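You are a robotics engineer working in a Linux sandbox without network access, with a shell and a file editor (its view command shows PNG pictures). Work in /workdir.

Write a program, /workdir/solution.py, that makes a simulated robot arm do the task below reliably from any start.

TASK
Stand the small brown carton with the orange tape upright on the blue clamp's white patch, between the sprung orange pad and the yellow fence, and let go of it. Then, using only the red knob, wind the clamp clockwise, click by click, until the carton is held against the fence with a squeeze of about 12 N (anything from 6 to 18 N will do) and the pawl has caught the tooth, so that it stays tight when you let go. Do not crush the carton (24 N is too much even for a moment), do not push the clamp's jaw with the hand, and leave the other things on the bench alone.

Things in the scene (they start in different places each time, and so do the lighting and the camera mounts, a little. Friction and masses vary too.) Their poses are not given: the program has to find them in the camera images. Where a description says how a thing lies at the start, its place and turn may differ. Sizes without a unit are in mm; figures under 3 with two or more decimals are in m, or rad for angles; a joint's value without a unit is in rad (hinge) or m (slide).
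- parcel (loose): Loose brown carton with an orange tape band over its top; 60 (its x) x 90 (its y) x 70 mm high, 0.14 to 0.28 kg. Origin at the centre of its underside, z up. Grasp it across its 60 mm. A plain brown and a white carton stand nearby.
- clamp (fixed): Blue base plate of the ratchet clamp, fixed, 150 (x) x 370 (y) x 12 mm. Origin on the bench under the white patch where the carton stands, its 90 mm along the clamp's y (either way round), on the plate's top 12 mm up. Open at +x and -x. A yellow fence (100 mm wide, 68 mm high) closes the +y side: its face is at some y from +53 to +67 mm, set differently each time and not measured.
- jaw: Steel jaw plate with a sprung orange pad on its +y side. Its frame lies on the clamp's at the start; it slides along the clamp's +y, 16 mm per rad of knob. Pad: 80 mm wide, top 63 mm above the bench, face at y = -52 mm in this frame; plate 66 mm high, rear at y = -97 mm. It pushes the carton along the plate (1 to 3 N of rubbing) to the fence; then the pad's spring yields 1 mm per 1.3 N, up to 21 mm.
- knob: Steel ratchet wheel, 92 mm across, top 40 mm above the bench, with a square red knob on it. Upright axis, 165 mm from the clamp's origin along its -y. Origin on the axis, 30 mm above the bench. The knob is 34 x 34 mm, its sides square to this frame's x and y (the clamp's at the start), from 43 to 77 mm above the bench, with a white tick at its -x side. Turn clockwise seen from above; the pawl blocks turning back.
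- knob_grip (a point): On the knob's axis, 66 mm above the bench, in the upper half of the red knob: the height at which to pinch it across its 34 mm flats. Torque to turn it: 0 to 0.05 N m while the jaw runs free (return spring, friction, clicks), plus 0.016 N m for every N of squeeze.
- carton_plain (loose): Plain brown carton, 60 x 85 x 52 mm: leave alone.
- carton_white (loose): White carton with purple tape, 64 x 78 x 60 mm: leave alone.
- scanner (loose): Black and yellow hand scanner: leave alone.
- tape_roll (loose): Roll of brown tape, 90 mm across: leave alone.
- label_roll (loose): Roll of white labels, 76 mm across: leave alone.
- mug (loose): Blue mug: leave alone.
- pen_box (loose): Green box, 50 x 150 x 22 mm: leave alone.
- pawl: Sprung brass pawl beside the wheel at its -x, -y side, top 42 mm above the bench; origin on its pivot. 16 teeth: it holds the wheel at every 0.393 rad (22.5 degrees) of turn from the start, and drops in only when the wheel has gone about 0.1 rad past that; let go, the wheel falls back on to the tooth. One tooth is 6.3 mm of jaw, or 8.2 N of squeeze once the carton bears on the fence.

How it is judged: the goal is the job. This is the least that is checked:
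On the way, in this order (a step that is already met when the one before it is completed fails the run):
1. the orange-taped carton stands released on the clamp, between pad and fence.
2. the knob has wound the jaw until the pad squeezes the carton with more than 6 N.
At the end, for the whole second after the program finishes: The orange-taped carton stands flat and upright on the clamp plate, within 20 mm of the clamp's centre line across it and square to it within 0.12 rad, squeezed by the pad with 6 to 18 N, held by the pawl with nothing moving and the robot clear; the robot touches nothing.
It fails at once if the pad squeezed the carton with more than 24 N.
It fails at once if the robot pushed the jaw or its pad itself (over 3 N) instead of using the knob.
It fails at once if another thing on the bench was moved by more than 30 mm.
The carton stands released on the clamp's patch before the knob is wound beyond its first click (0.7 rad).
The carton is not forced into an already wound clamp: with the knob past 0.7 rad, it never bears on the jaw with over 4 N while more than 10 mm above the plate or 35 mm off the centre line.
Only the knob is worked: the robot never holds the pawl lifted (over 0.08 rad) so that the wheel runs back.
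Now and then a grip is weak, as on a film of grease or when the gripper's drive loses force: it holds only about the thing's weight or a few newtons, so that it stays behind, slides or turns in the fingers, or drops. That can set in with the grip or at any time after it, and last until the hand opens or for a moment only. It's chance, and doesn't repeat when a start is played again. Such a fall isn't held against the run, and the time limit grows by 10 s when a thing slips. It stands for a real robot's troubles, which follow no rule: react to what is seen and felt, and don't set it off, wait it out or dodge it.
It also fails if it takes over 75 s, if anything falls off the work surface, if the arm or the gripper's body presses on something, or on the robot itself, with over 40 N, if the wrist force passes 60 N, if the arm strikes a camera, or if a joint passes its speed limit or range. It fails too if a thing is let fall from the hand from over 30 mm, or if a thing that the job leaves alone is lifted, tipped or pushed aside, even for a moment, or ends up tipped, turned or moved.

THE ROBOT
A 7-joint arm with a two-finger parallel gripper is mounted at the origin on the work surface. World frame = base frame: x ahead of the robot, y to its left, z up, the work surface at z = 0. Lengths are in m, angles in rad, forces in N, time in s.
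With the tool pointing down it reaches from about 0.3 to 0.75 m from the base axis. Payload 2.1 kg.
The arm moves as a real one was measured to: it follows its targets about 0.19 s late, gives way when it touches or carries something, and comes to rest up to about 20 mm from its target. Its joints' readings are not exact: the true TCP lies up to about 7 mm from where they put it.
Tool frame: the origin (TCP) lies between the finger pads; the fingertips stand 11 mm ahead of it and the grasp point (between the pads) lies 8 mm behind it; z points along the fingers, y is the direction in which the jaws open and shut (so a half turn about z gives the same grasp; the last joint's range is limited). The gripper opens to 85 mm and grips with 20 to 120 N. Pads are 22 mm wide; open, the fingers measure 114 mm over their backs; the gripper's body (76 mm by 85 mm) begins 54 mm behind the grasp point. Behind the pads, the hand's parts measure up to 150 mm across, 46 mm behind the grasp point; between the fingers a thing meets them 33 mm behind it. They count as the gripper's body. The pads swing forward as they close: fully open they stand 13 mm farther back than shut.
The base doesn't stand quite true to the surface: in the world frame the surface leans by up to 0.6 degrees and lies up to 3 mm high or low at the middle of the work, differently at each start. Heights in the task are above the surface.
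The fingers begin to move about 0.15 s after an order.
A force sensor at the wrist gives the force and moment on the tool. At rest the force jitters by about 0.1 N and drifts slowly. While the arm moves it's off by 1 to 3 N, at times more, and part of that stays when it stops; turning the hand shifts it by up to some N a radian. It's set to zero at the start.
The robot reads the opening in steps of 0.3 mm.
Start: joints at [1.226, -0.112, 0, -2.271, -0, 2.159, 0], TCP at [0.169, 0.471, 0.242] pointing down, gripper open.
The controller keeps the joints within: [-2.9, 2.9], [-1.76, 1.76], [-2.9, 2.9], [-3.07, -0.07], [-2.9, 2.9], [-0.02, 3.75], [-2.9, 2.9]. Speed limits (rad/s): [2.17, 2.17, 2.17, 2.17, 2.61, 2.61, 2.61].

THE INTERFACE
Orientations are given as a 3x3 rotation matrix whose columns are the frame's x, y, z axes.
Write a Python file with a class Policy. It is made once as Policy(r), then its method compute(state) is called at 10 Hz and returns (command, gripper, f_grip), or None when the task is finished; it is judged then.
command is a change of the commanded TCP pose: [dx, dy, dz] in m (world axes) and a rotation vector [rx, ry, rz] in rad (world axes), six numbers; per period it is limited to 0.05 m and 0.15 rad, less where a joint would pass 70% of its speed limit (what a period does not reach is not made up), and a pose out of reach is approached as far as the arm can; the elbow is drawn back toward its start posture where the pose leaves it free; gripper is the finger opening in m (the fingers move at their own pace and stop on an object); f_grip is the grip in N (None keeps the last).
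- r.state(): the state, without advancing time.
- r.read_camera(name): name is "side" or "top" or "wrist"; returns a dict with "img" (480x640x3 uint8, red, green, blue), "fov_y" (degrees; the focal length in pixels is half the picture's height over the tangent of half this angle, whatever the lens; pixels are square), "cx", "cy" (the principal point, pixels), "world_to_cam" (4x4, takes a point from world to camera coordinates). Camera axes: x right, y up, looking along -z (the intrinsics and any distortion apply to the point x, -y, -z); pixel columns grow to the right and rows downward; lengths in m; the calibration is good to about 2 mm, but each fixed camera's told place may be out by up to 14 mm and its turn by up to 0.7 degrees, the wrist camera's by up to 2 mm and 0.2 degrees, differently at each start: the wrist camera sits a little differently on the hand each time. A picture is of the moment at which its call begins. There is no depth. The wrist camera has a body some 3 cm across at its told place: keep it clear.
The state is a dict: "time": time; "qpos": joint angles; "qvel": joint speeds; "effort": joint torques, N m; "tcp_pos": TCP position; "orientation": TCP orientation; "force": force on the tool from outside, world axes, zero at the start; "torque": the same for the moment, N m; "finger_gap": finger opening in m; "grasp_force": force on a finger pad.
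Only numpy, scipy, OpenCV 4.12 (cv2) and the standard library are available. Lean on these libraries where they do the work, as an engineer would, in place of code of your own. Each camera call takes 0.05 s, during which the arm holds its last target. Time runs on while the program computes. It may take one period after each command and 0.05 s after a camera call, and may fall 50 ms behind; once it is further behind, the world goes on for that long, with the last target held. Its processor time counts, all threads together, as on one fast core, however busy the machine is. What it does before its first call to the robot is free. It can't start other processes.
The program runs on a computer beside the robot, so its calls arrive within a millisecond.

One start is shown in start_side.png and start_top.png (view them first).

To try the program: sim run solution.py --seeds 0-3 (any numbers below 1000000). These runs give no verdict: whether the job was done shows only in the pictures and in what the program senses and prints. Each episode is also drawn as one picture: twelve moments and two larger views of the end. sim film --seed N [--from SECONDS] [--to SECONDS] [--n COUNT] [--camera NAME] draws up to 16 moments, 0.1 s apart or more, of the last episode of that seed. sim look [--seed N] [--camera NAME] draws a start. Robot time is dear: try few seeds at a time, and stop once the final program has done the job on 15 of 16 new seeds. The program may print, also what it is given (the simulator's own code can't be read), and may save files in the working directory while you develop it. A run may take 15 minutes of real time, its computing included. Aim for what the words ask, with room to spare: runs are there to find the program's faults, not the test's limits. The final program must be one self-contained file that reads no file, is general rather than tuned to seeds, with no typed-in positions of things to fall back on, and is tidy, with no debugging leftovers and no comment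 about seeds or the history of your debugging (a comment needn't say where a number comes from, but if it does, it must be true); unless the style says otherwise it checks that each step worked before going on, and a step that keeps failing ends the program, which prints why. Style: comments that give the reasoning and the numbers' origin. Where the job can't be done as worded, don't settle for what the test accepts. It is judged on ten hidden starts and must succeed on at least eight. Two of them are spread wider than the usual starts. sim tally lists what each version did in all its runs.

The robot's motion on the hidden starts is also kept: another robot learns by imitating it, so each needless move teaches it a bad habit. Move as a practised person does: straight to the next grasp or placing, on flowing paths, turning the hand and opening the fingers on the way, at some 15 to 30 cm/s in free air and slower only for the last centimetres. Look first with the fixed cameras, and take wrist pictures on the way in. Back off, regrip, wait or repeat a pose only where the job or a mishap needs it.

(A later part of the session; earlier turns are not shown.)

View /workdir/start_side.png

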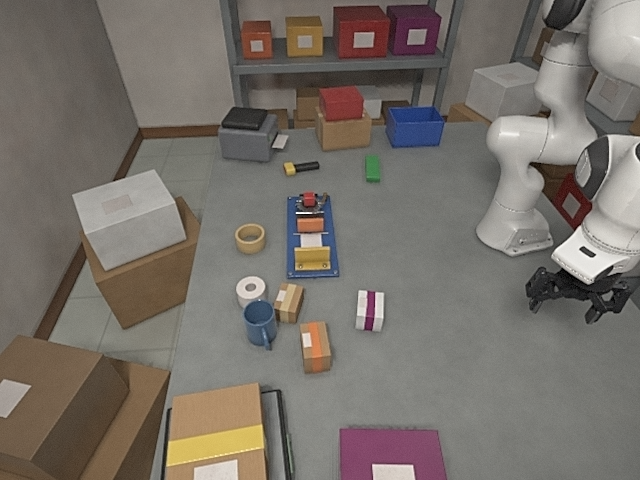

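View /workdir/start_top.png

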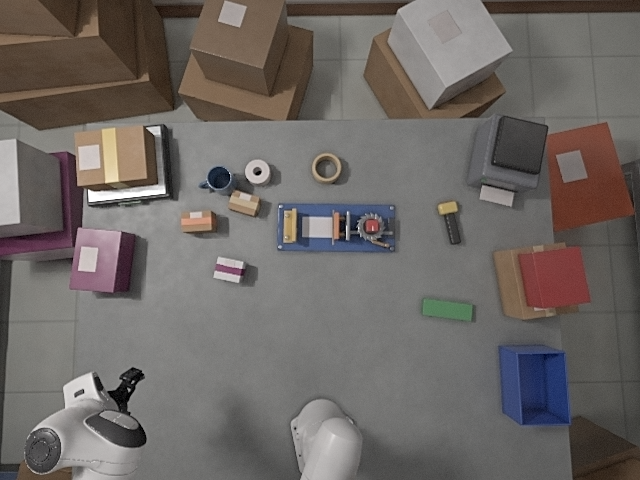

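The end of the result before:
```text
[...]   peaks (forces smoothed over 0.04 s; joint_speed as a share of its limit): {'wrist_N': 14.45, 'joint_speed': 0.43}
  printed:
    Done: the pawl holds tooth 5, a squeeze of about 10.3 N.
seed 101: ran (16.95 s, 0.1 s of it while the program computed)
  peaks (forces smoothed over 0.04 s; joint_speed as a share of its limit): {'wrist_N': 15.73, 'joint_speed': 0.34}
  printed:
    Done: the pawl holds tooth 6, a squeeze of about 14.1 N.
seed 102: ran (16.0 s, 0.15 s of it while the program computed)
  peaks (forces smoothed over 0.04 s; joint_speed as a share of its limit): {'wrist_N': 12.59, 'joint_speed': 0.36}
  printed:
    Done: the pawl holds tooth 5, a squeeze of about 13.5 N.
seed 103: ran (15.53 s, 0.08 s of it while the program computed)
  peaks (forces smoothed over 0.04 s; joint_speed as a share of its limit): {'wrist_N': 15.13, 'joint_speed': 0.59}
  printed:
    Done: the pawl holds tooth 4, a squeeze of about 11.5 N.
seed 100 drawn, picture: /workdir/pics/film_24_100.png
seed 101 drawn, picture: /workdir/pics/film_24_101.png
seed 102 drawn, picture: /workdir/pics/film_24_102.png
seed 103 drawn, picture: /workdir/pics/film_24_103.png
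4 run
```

```bash
cd /workdir && cat > ends.py <<'E'
import cv2,sys,glob,numpy as np
rows=[]
for s in sys.argv[1:]:
    im=cv2.imread(sorted(glob.glob(f'pics/film_*_{s}.png'))[-1])
    w,t=im[675:,:600],im[675:,600:]
    a=cv2.resize(im[:225,:300],(600,450),interpolation=cv2.INTER_CUBIC); b=cv2.resize(im[450:675,900:],(600,450),interpolation=cv2.INTER_CUBIC)
    r=np.hstack([a[:,100:520],b[:,100:520],w,t]); cv2.putText(r,s,(10,60),0,1.2,(0,255,255),2); rows.append(r)
cv2.imwrite('m.png',np.vstack(rows))
E
python3 ends.py 100 101 102 103
```

View /workdir/m.png

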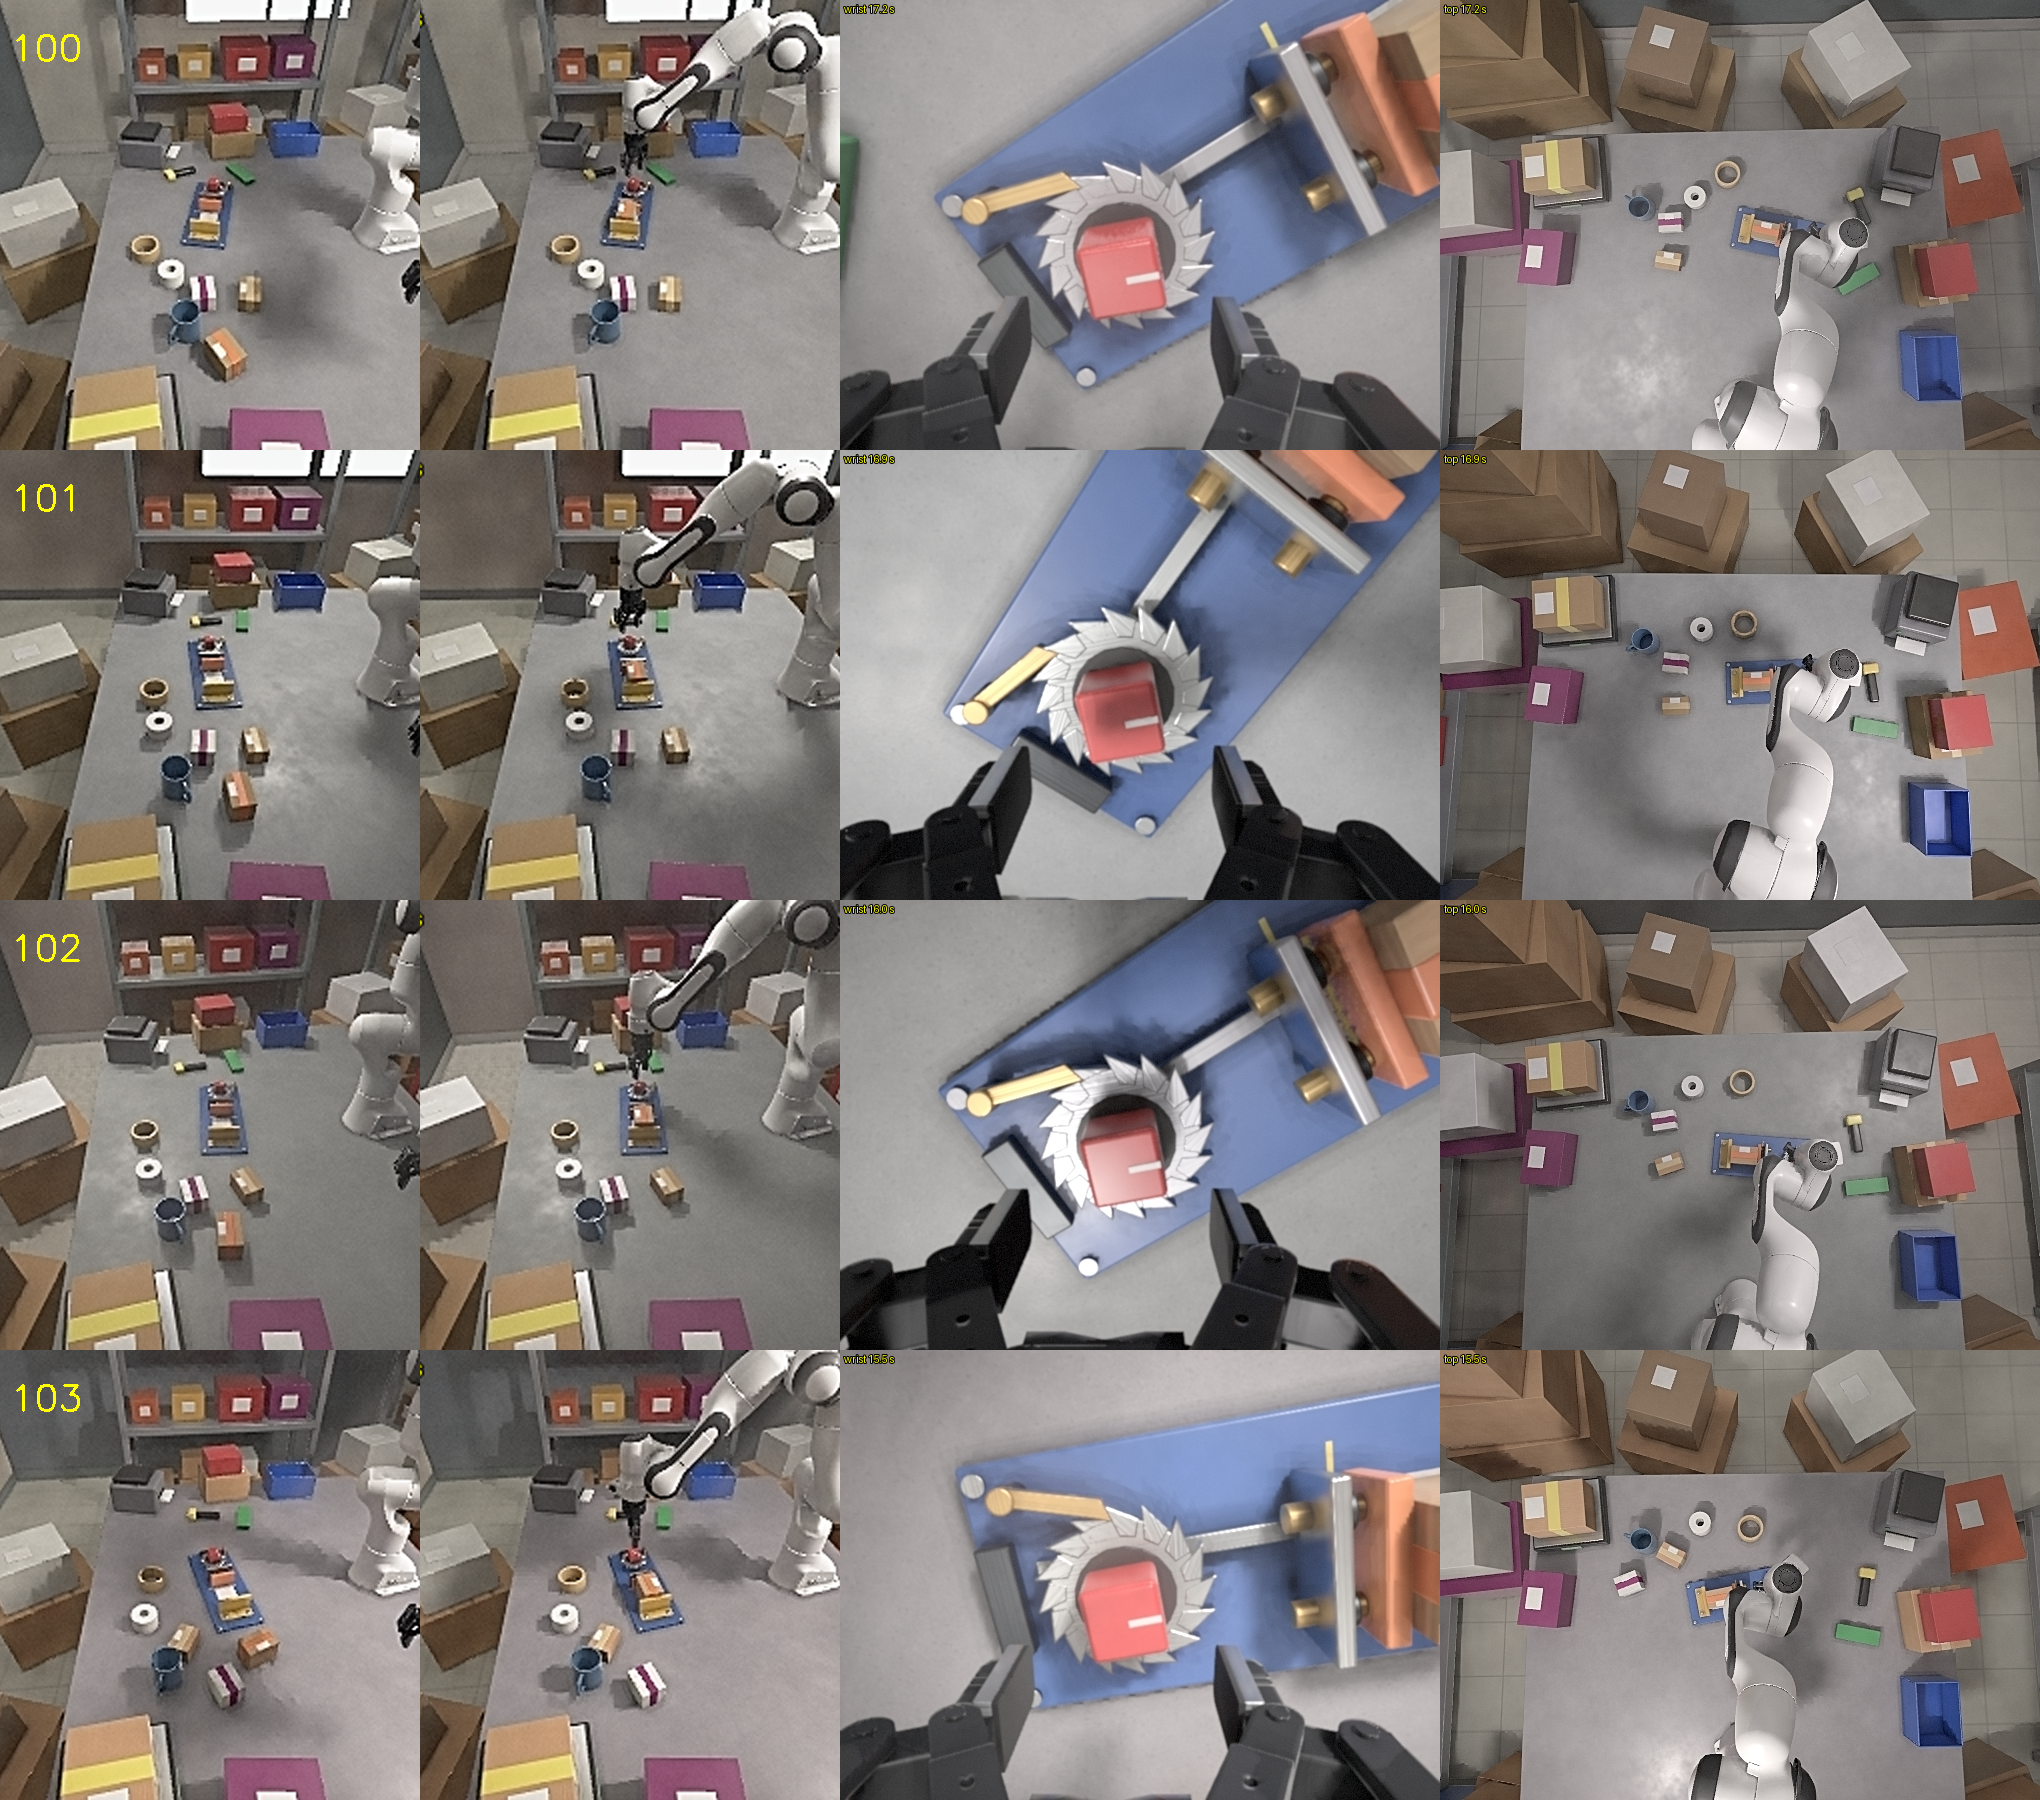

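```bash
cd /workdir && sim run solution.py --seeds 104-107 | grep -v drawn; python3 ends.py 104 105 106 107
```

View /workdir/m.png

```text
seed 104: ran (16.21 s, 0.16 s of it while the program computed)
  peaks (forces smoothed over 0.04 s; joint_speed as a share of its limit): {'wrist_N': 11.35, 'joint_speed': 0.34}
  printed:
    Done: the pawl holds tooth 5, a squeeze of about 7.7 N.
seed 105: ran (16.08 s, 0.18 s of it while the program computed)
  peaks (forces smoothed over 0.04 s; joint_speed as a share of its limit): {'wrist_N': 14.01, 'joint_speed': 0.43}
  printed:
    Done: the pawl holds tooth 4, a squeeze of about 9.7 N.
seed 106: ran (15.99 s, 0.14 s of it while the program computed)
  peaks (forces smoothed over 0.04 s; joint_speed as a share of its limit): {'wrist_N': 13.87, 'joint_speed': 0.48}
  printed:
    Done: the pawl holds tooth 4, a squeeze of about 10.9 N.
seed 107: ran (15.32 s, 0.22 s of it while the program computed)
  peaks (forces smoothed over 0.04 s; joint_speed as a share of its limit): {'wrist_N': 14.91, 'joint_speed': 0.59}
  printed:
    Done: the pawl holds tooth 4, a squeeze of about 11.6 N.
4 run
```

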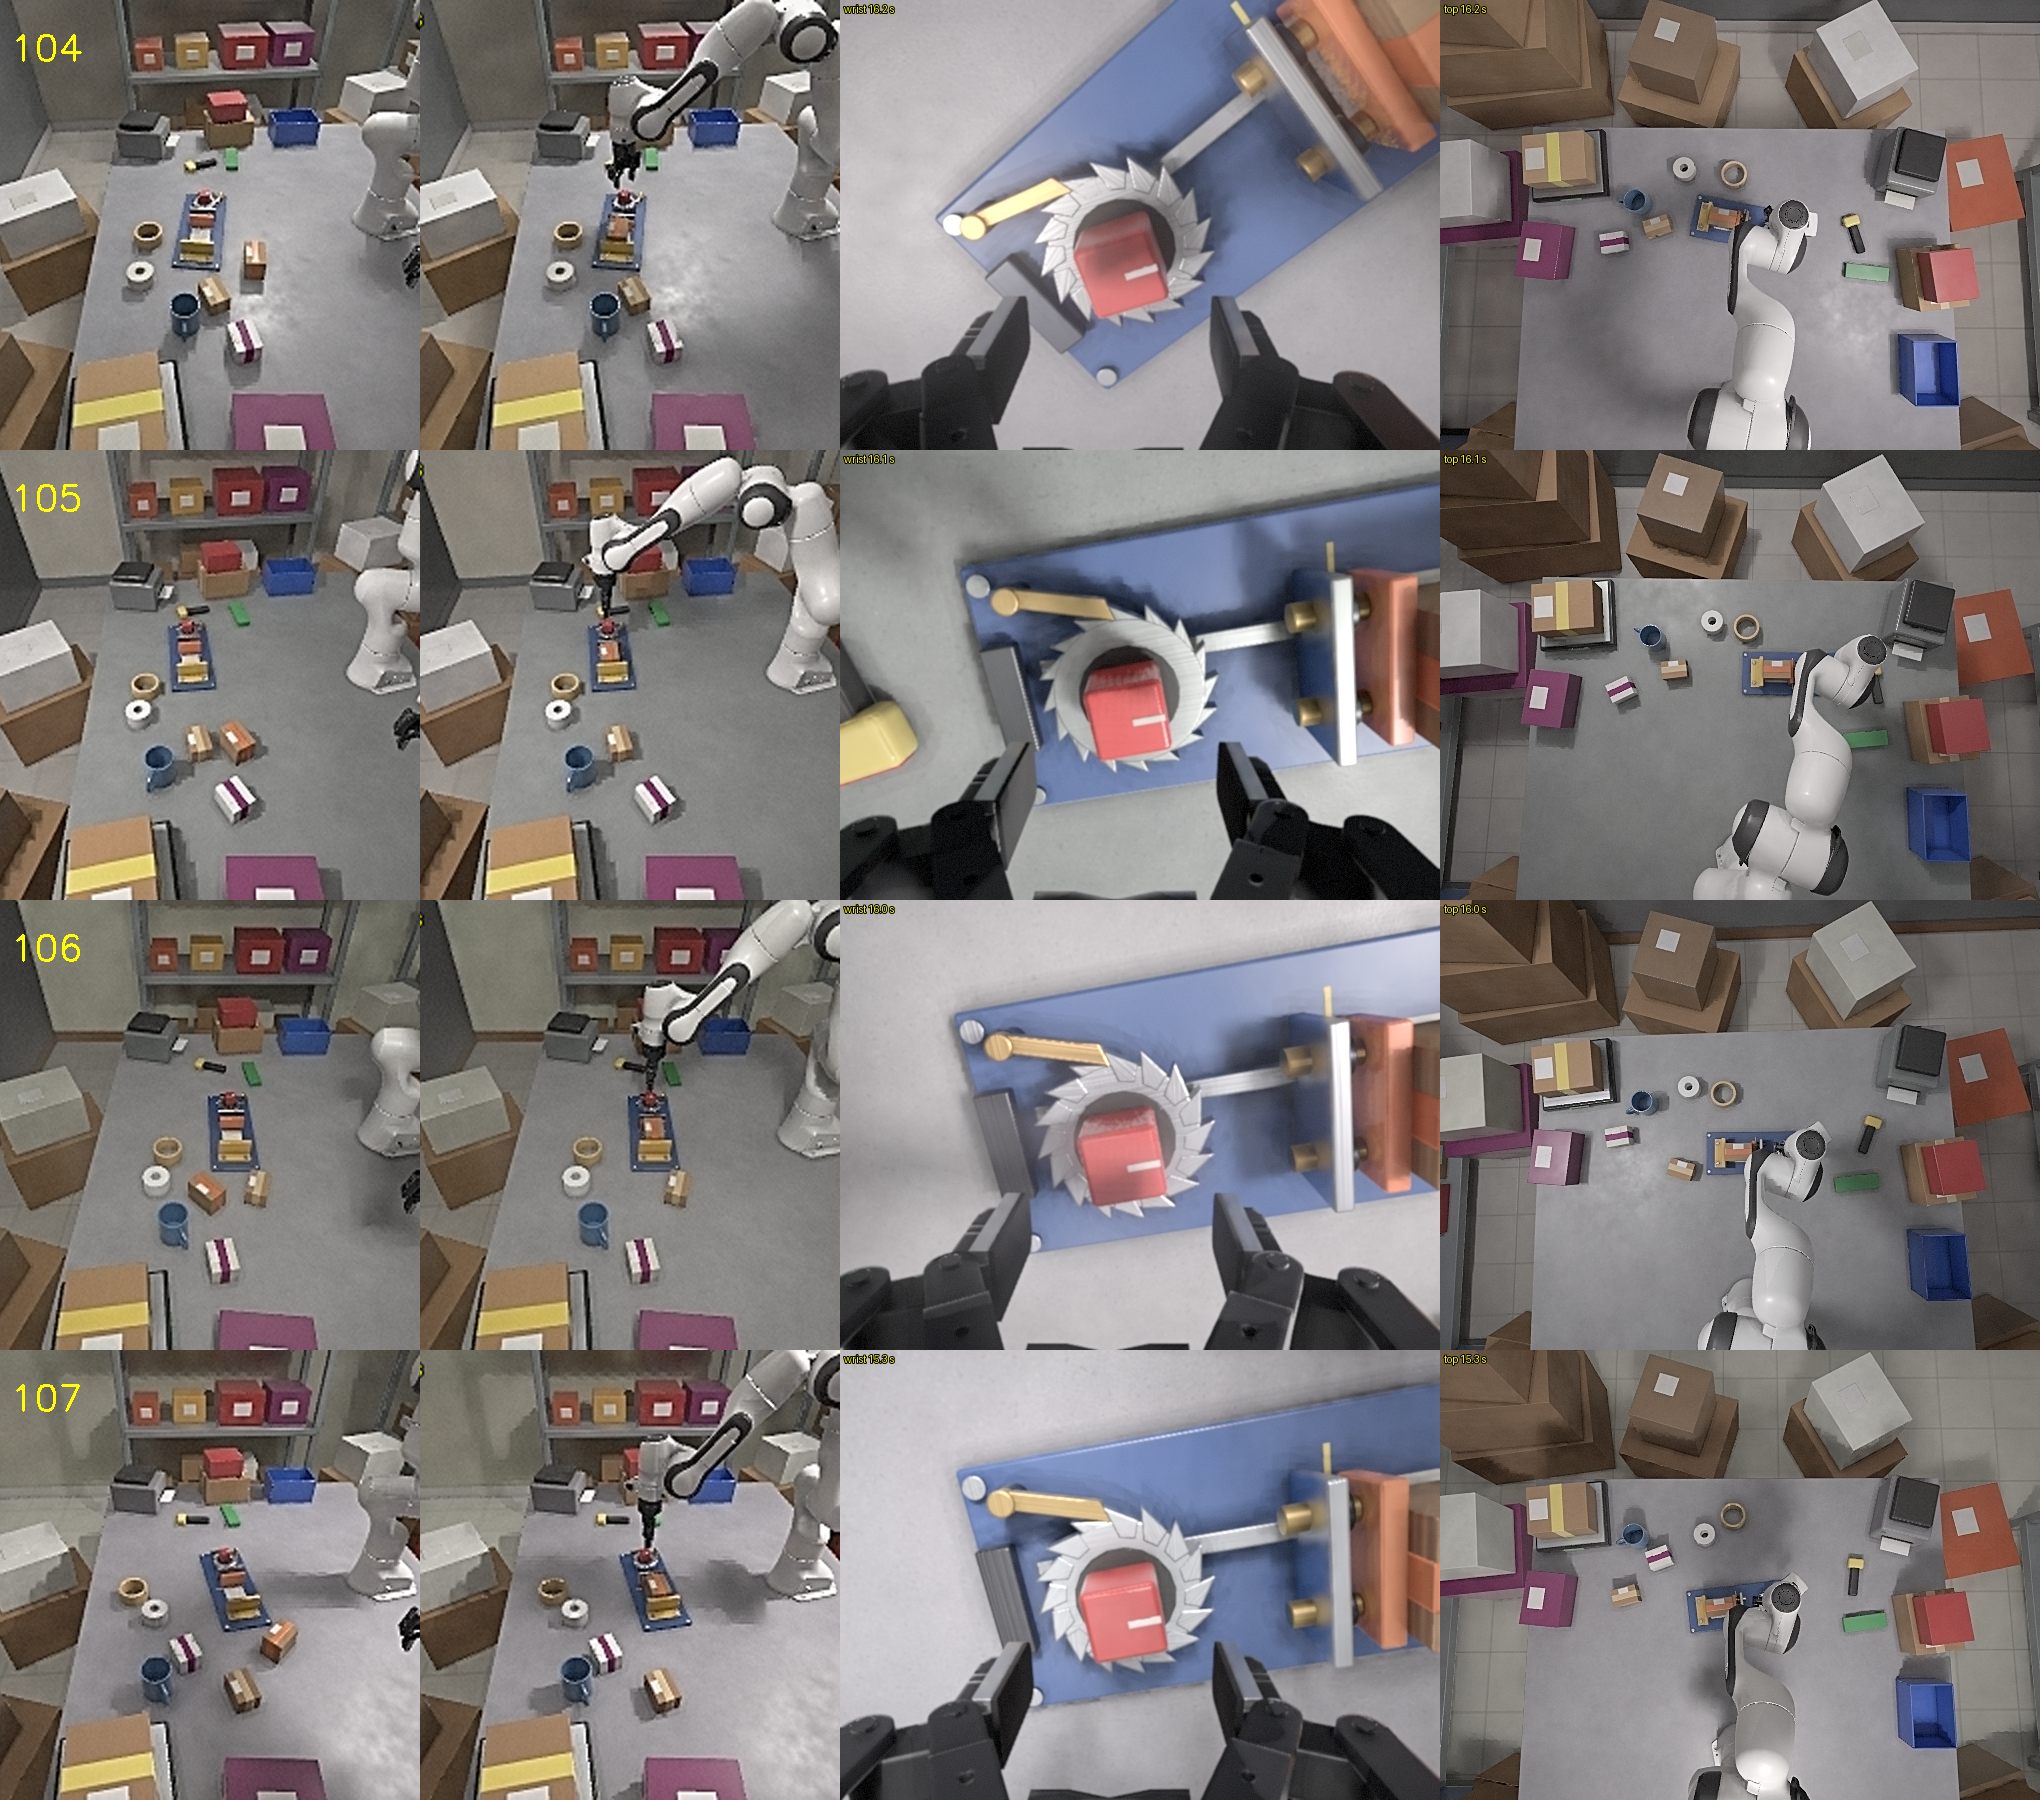

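```bash
cd /workdir && sim run solution.py --seeds 108-111 | grep -v drawn; python3 ends.py 108 109 110 111
```

View /workdir/m.png

```text
seed 108: ran (15.57 s, 0.07 s of it while the program computed)
  peaks (forces smoothed over 0.04 s; joint_speed as a share of its limit): {'wrist_N': 12.67, 'joint_speed': 0.54}
  printed:
    Done: the pawl holds tooth 4, a squeeze of about 12.7 N.
seed 109: ran (15.67 s, 0.12 s of it while the program computed)
  peaks (forces smoothed over 0.04 s; joint_speed as a share of its limit): {'wrist_N': 13.29, 'joint_speed': 0.36}
  printed:
    Done: the pawl holds tooth 4, a squeeze of about 10.1 N.
seed 110: ran (16.97 s, 0.12 s of it while the program computed)
  peaks (forces smoothed over 0.04 s; joint_speed as a share of its limit): {'wrist_N': 10.82, 'joint_speed': 0.47}
  printed:
    Done: the pawl holds tooth 6, a squeeze of about 12.7 N.
seed 111: ran (20.24 s, 0.19 s of it while the program computed)
  peaks (forces smoothed over 0.04 s; joint_speed as a share of its limit): {'wrist_N': 14.28, 'joint_speed': 0.58}
  printed:
    At 4.8 s: the carton slipped out of the fingers
    Done: the pawl holds tooth 4, a squeeze of about 11.7 N.
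4 run
```

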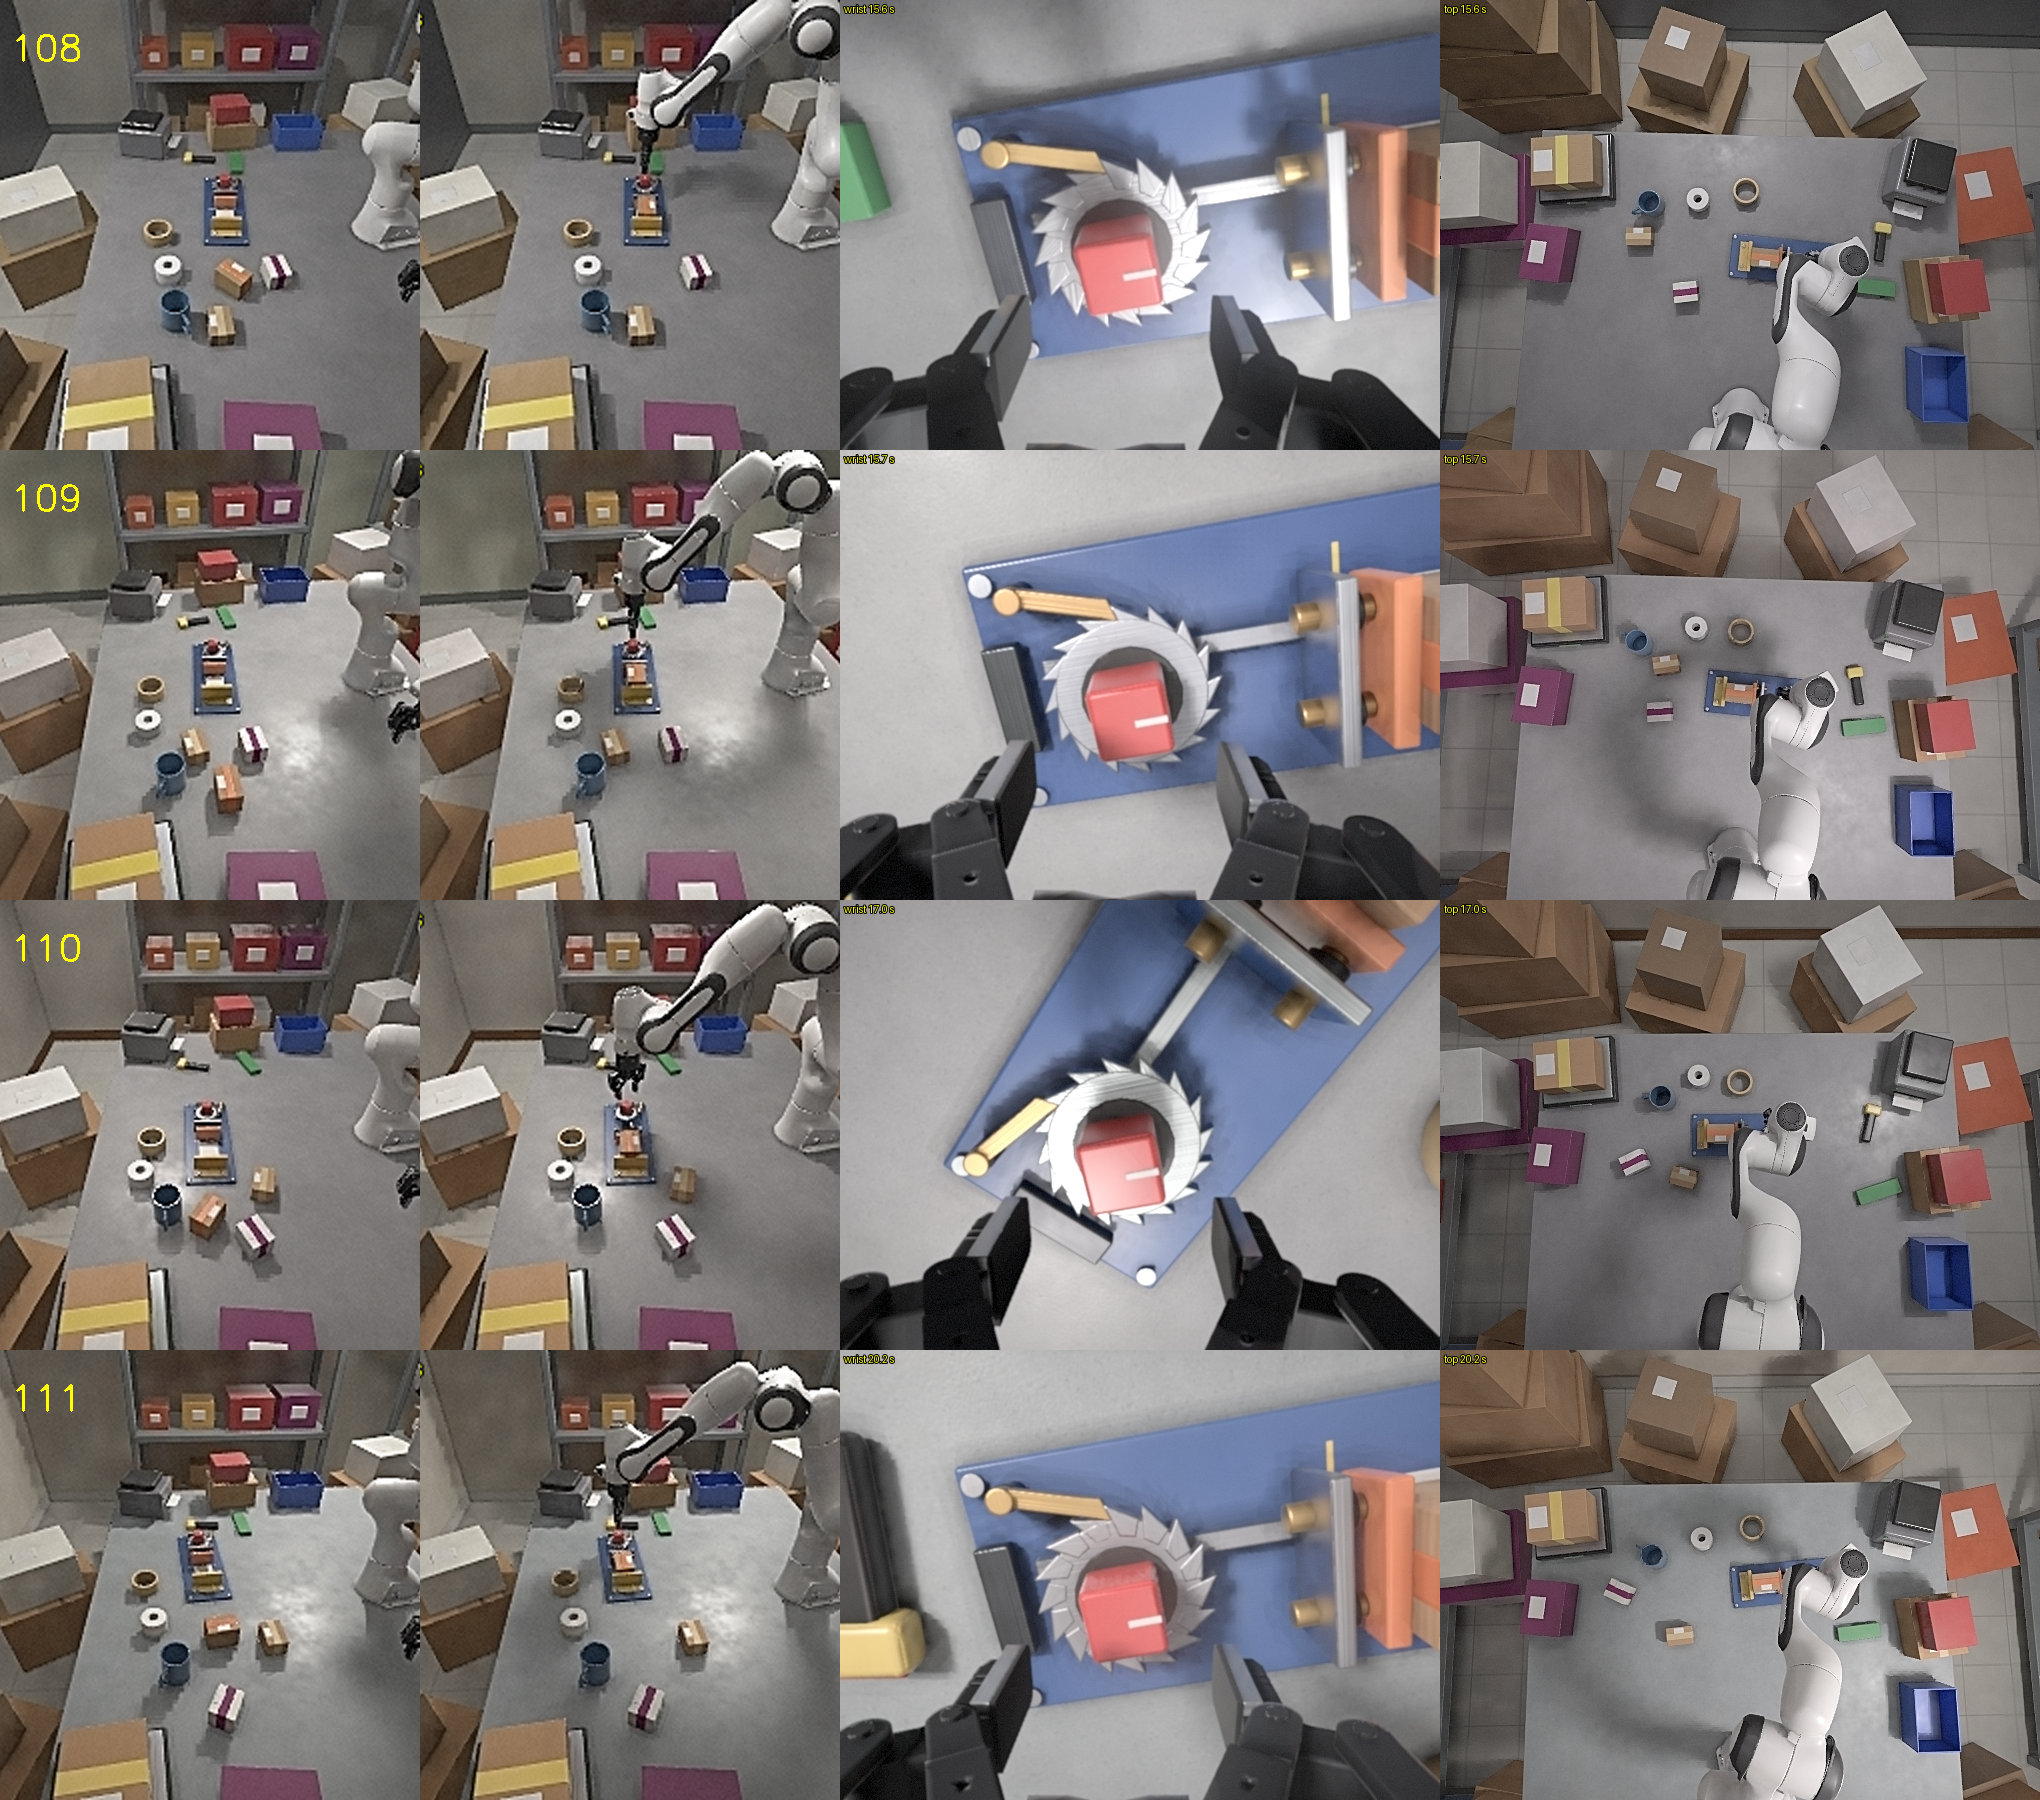

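```bash
cd /workdir && sim film --seed 111 --from 3.5 --to 9 --n 16 --camera wrist; sim run solution.py --seeds 112-115 | grep -v drawn; python3 ends.py 112 113 114 115; sim tally | tail -4
```

View /workdir/m.png

```text
picture: /workdir/pics/part_1_111.png
seed 112: ran (16.96 s, 0.11 s of it while the program computed)
  peaks (forces smoothed over 0.04 s; joint_speed as a share of its limit): {'wrist_N': 15.75, 'joint_speed': 0.46}
  printed:
    Done: the pawl holds tooth 5, a squeeze of about 11.1 N.
seed 113: ran (16.99 s, 0.14 s of it while the program computed)
  peaks (forces smoothed over 0.04 s; joint_speed as a share of its limit): {'wrist_N': 12.63, 'joint_speed': 0.59}
  printed:
    Done: the pawl holds tooth 6, a squeeze of about 12.3 N.
seed 114: ran (20.17 s, 0.22 s of it while the program computed)
  peaks (forces smoothed over 0.04 s; joint_speed as a share of its limit): {'wrist_N': 13.48, 'joint_speed': 0.59}
  printed:
    At 4.5 s: the carton slipped out of the fingers
    Done: the pawl holds tooth 5, a squeeze of about 10.2 N.
seed 115: ran (15.97 s, 0.12 s of it while the program computed)
  peaks (forces smoothed over 0.04 s; joint_speed as a share of its limit): {'wrist_N': 12.07, 'joint_speed': 0.54}
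  printed:
    Done: the pawl holds tooth 4, a squeeze of about 11.3 N.
4 run
version 10, t.py: 1 runs, on seeds 16; peak wrist force 16 N, highest fall 0 mm, largest shift of a thing to be left alone 0 mm
version 11, t.py: 1 runs, on seeds 16; peak wrist force 4 N, highest fall 48 mm, largest shift of a thing to be left alone 0 mm
version 12, t.py: 1 runs, on seeds 16; peak wrist force 16 N, highest fall 60 mm, largest shift of a thing to be left alone 0 mm
version 13, solution.py as it stands: 16 runs, on seeds 100-115; peak wrist force 16 N, highest fall 0 mm, largest shift of a thing to be left alone 0 mm
```

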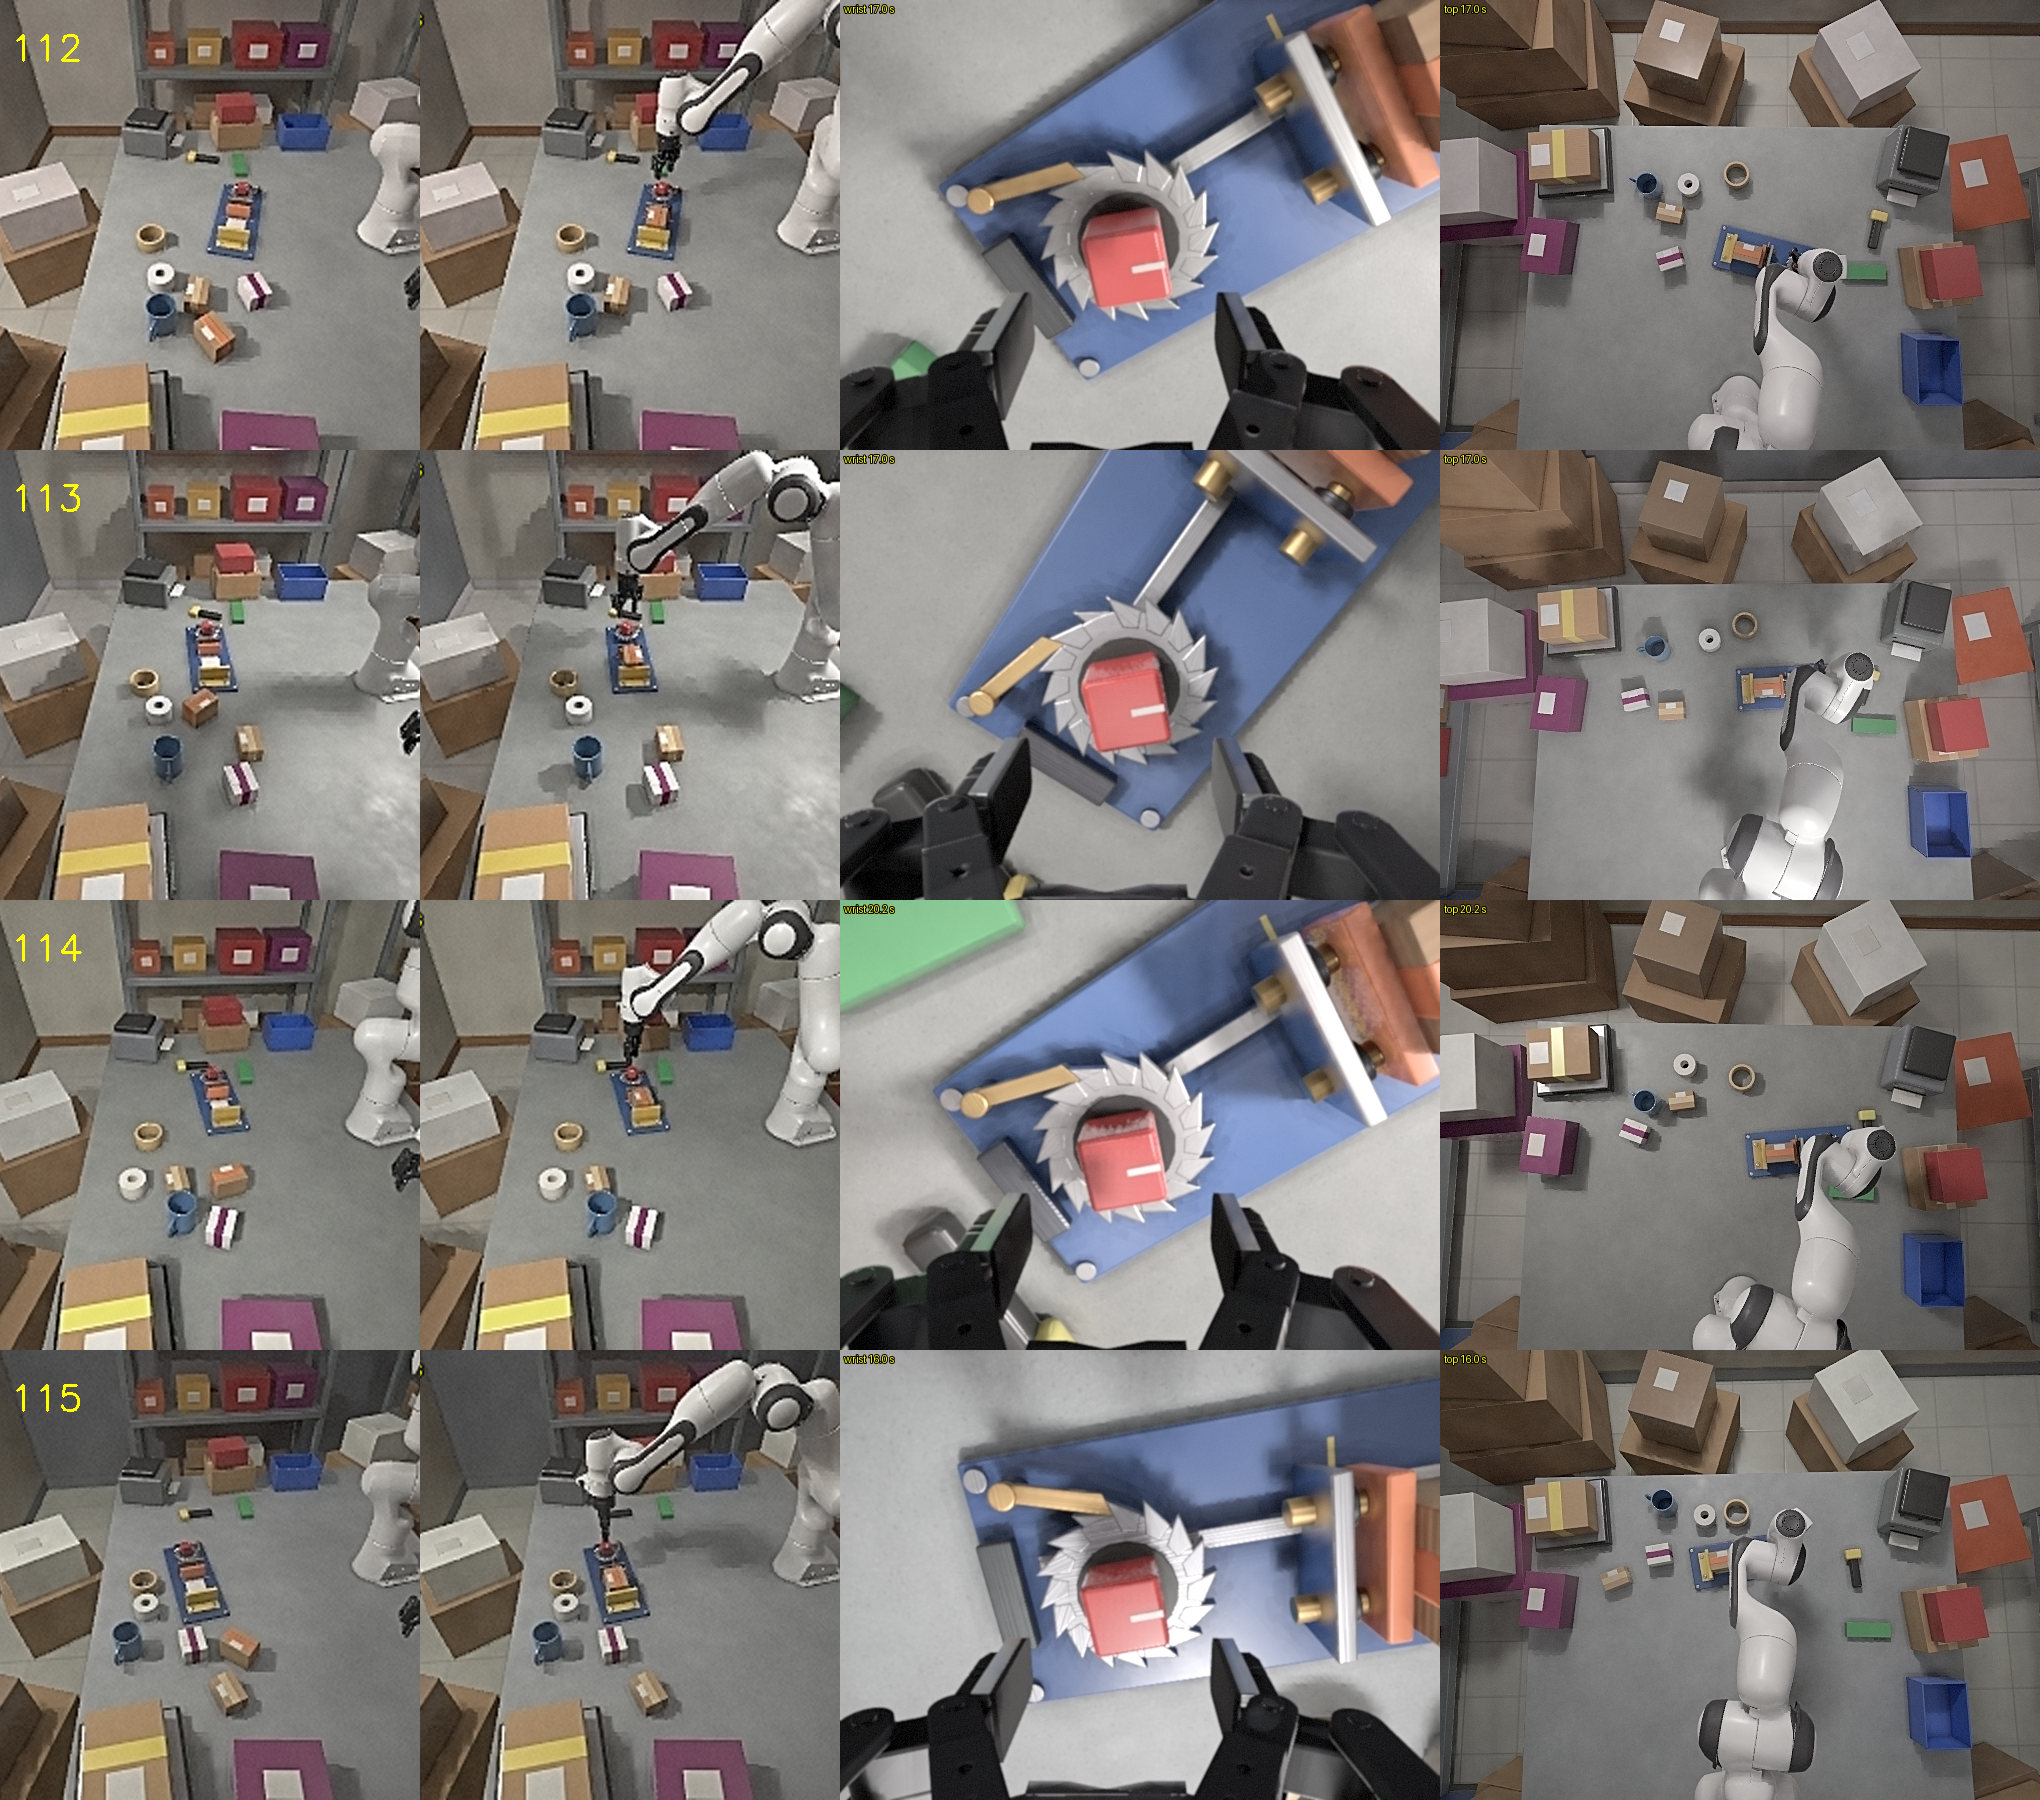

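```bash
cd /workdir && sim film --seed 114 --from 3.3 --to 8.5 --n 16 --camera wrist; python3 -c "
import cv2,numpy as np,glob
a=cv2.imread('pics/part_1_111.png');b=cv2.imread(sorted(glob.glob('pics/part_*_114.png'))[-1]);cv2.imwrite('m.png',np.hstack([a,b]))"; grep -n 'print(' solution.py; grep -nE '^(import|from)|open\(' solution.py
```

View /workdir/m.png

```text
picture: /workdir/pics/part_2_114.png
533:            print(f"Stopped at {self.arm.time:.1f} s: {why}")
566:                print(f"At {self.arm.time:.1f} s: {what}")
919:        print(f"Done: the pawl holds tooth {tooth}, a squeeze of about "
12:import copy
13:import itertools
15:import cv2
16:import numpy as np
17:from scipy.optimize import least_squares
18:from scipy.spatial.transform import Rotation
```

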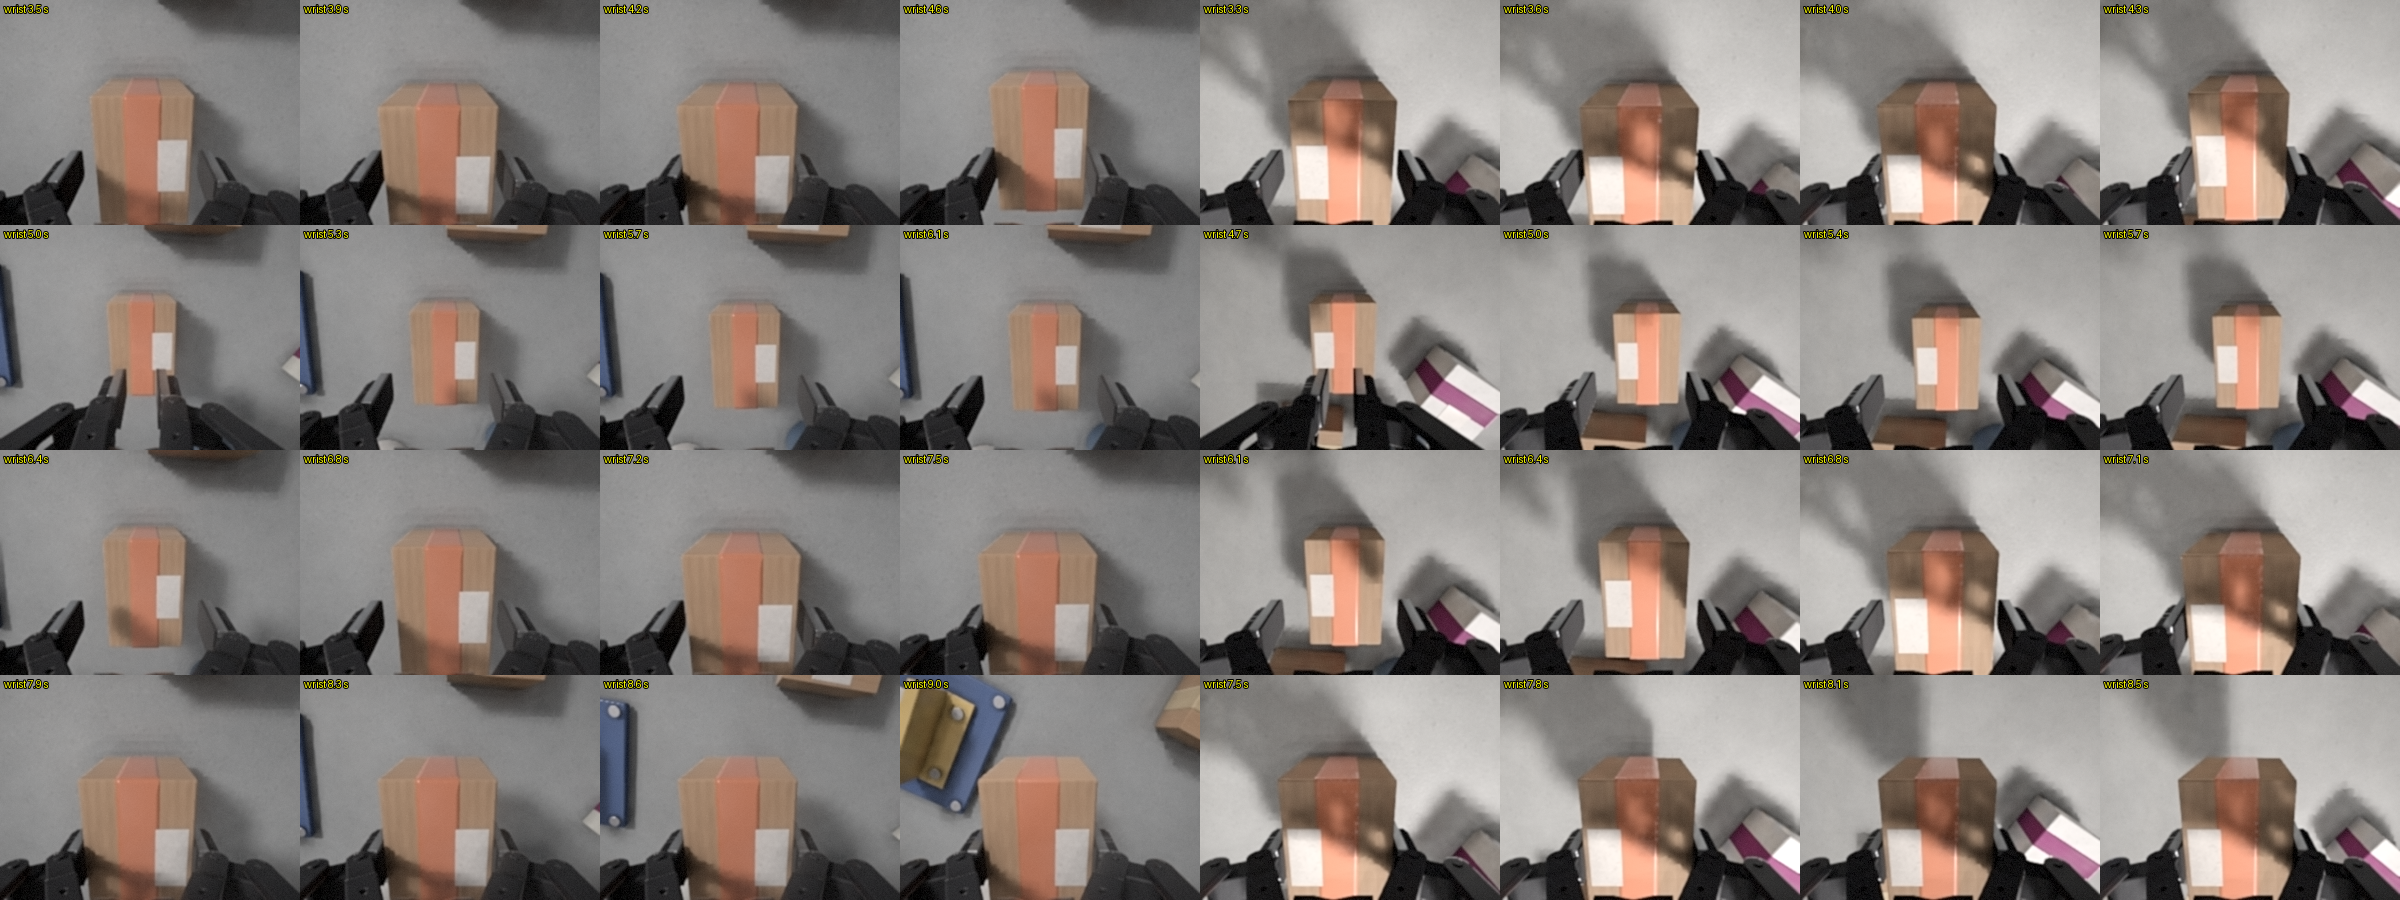

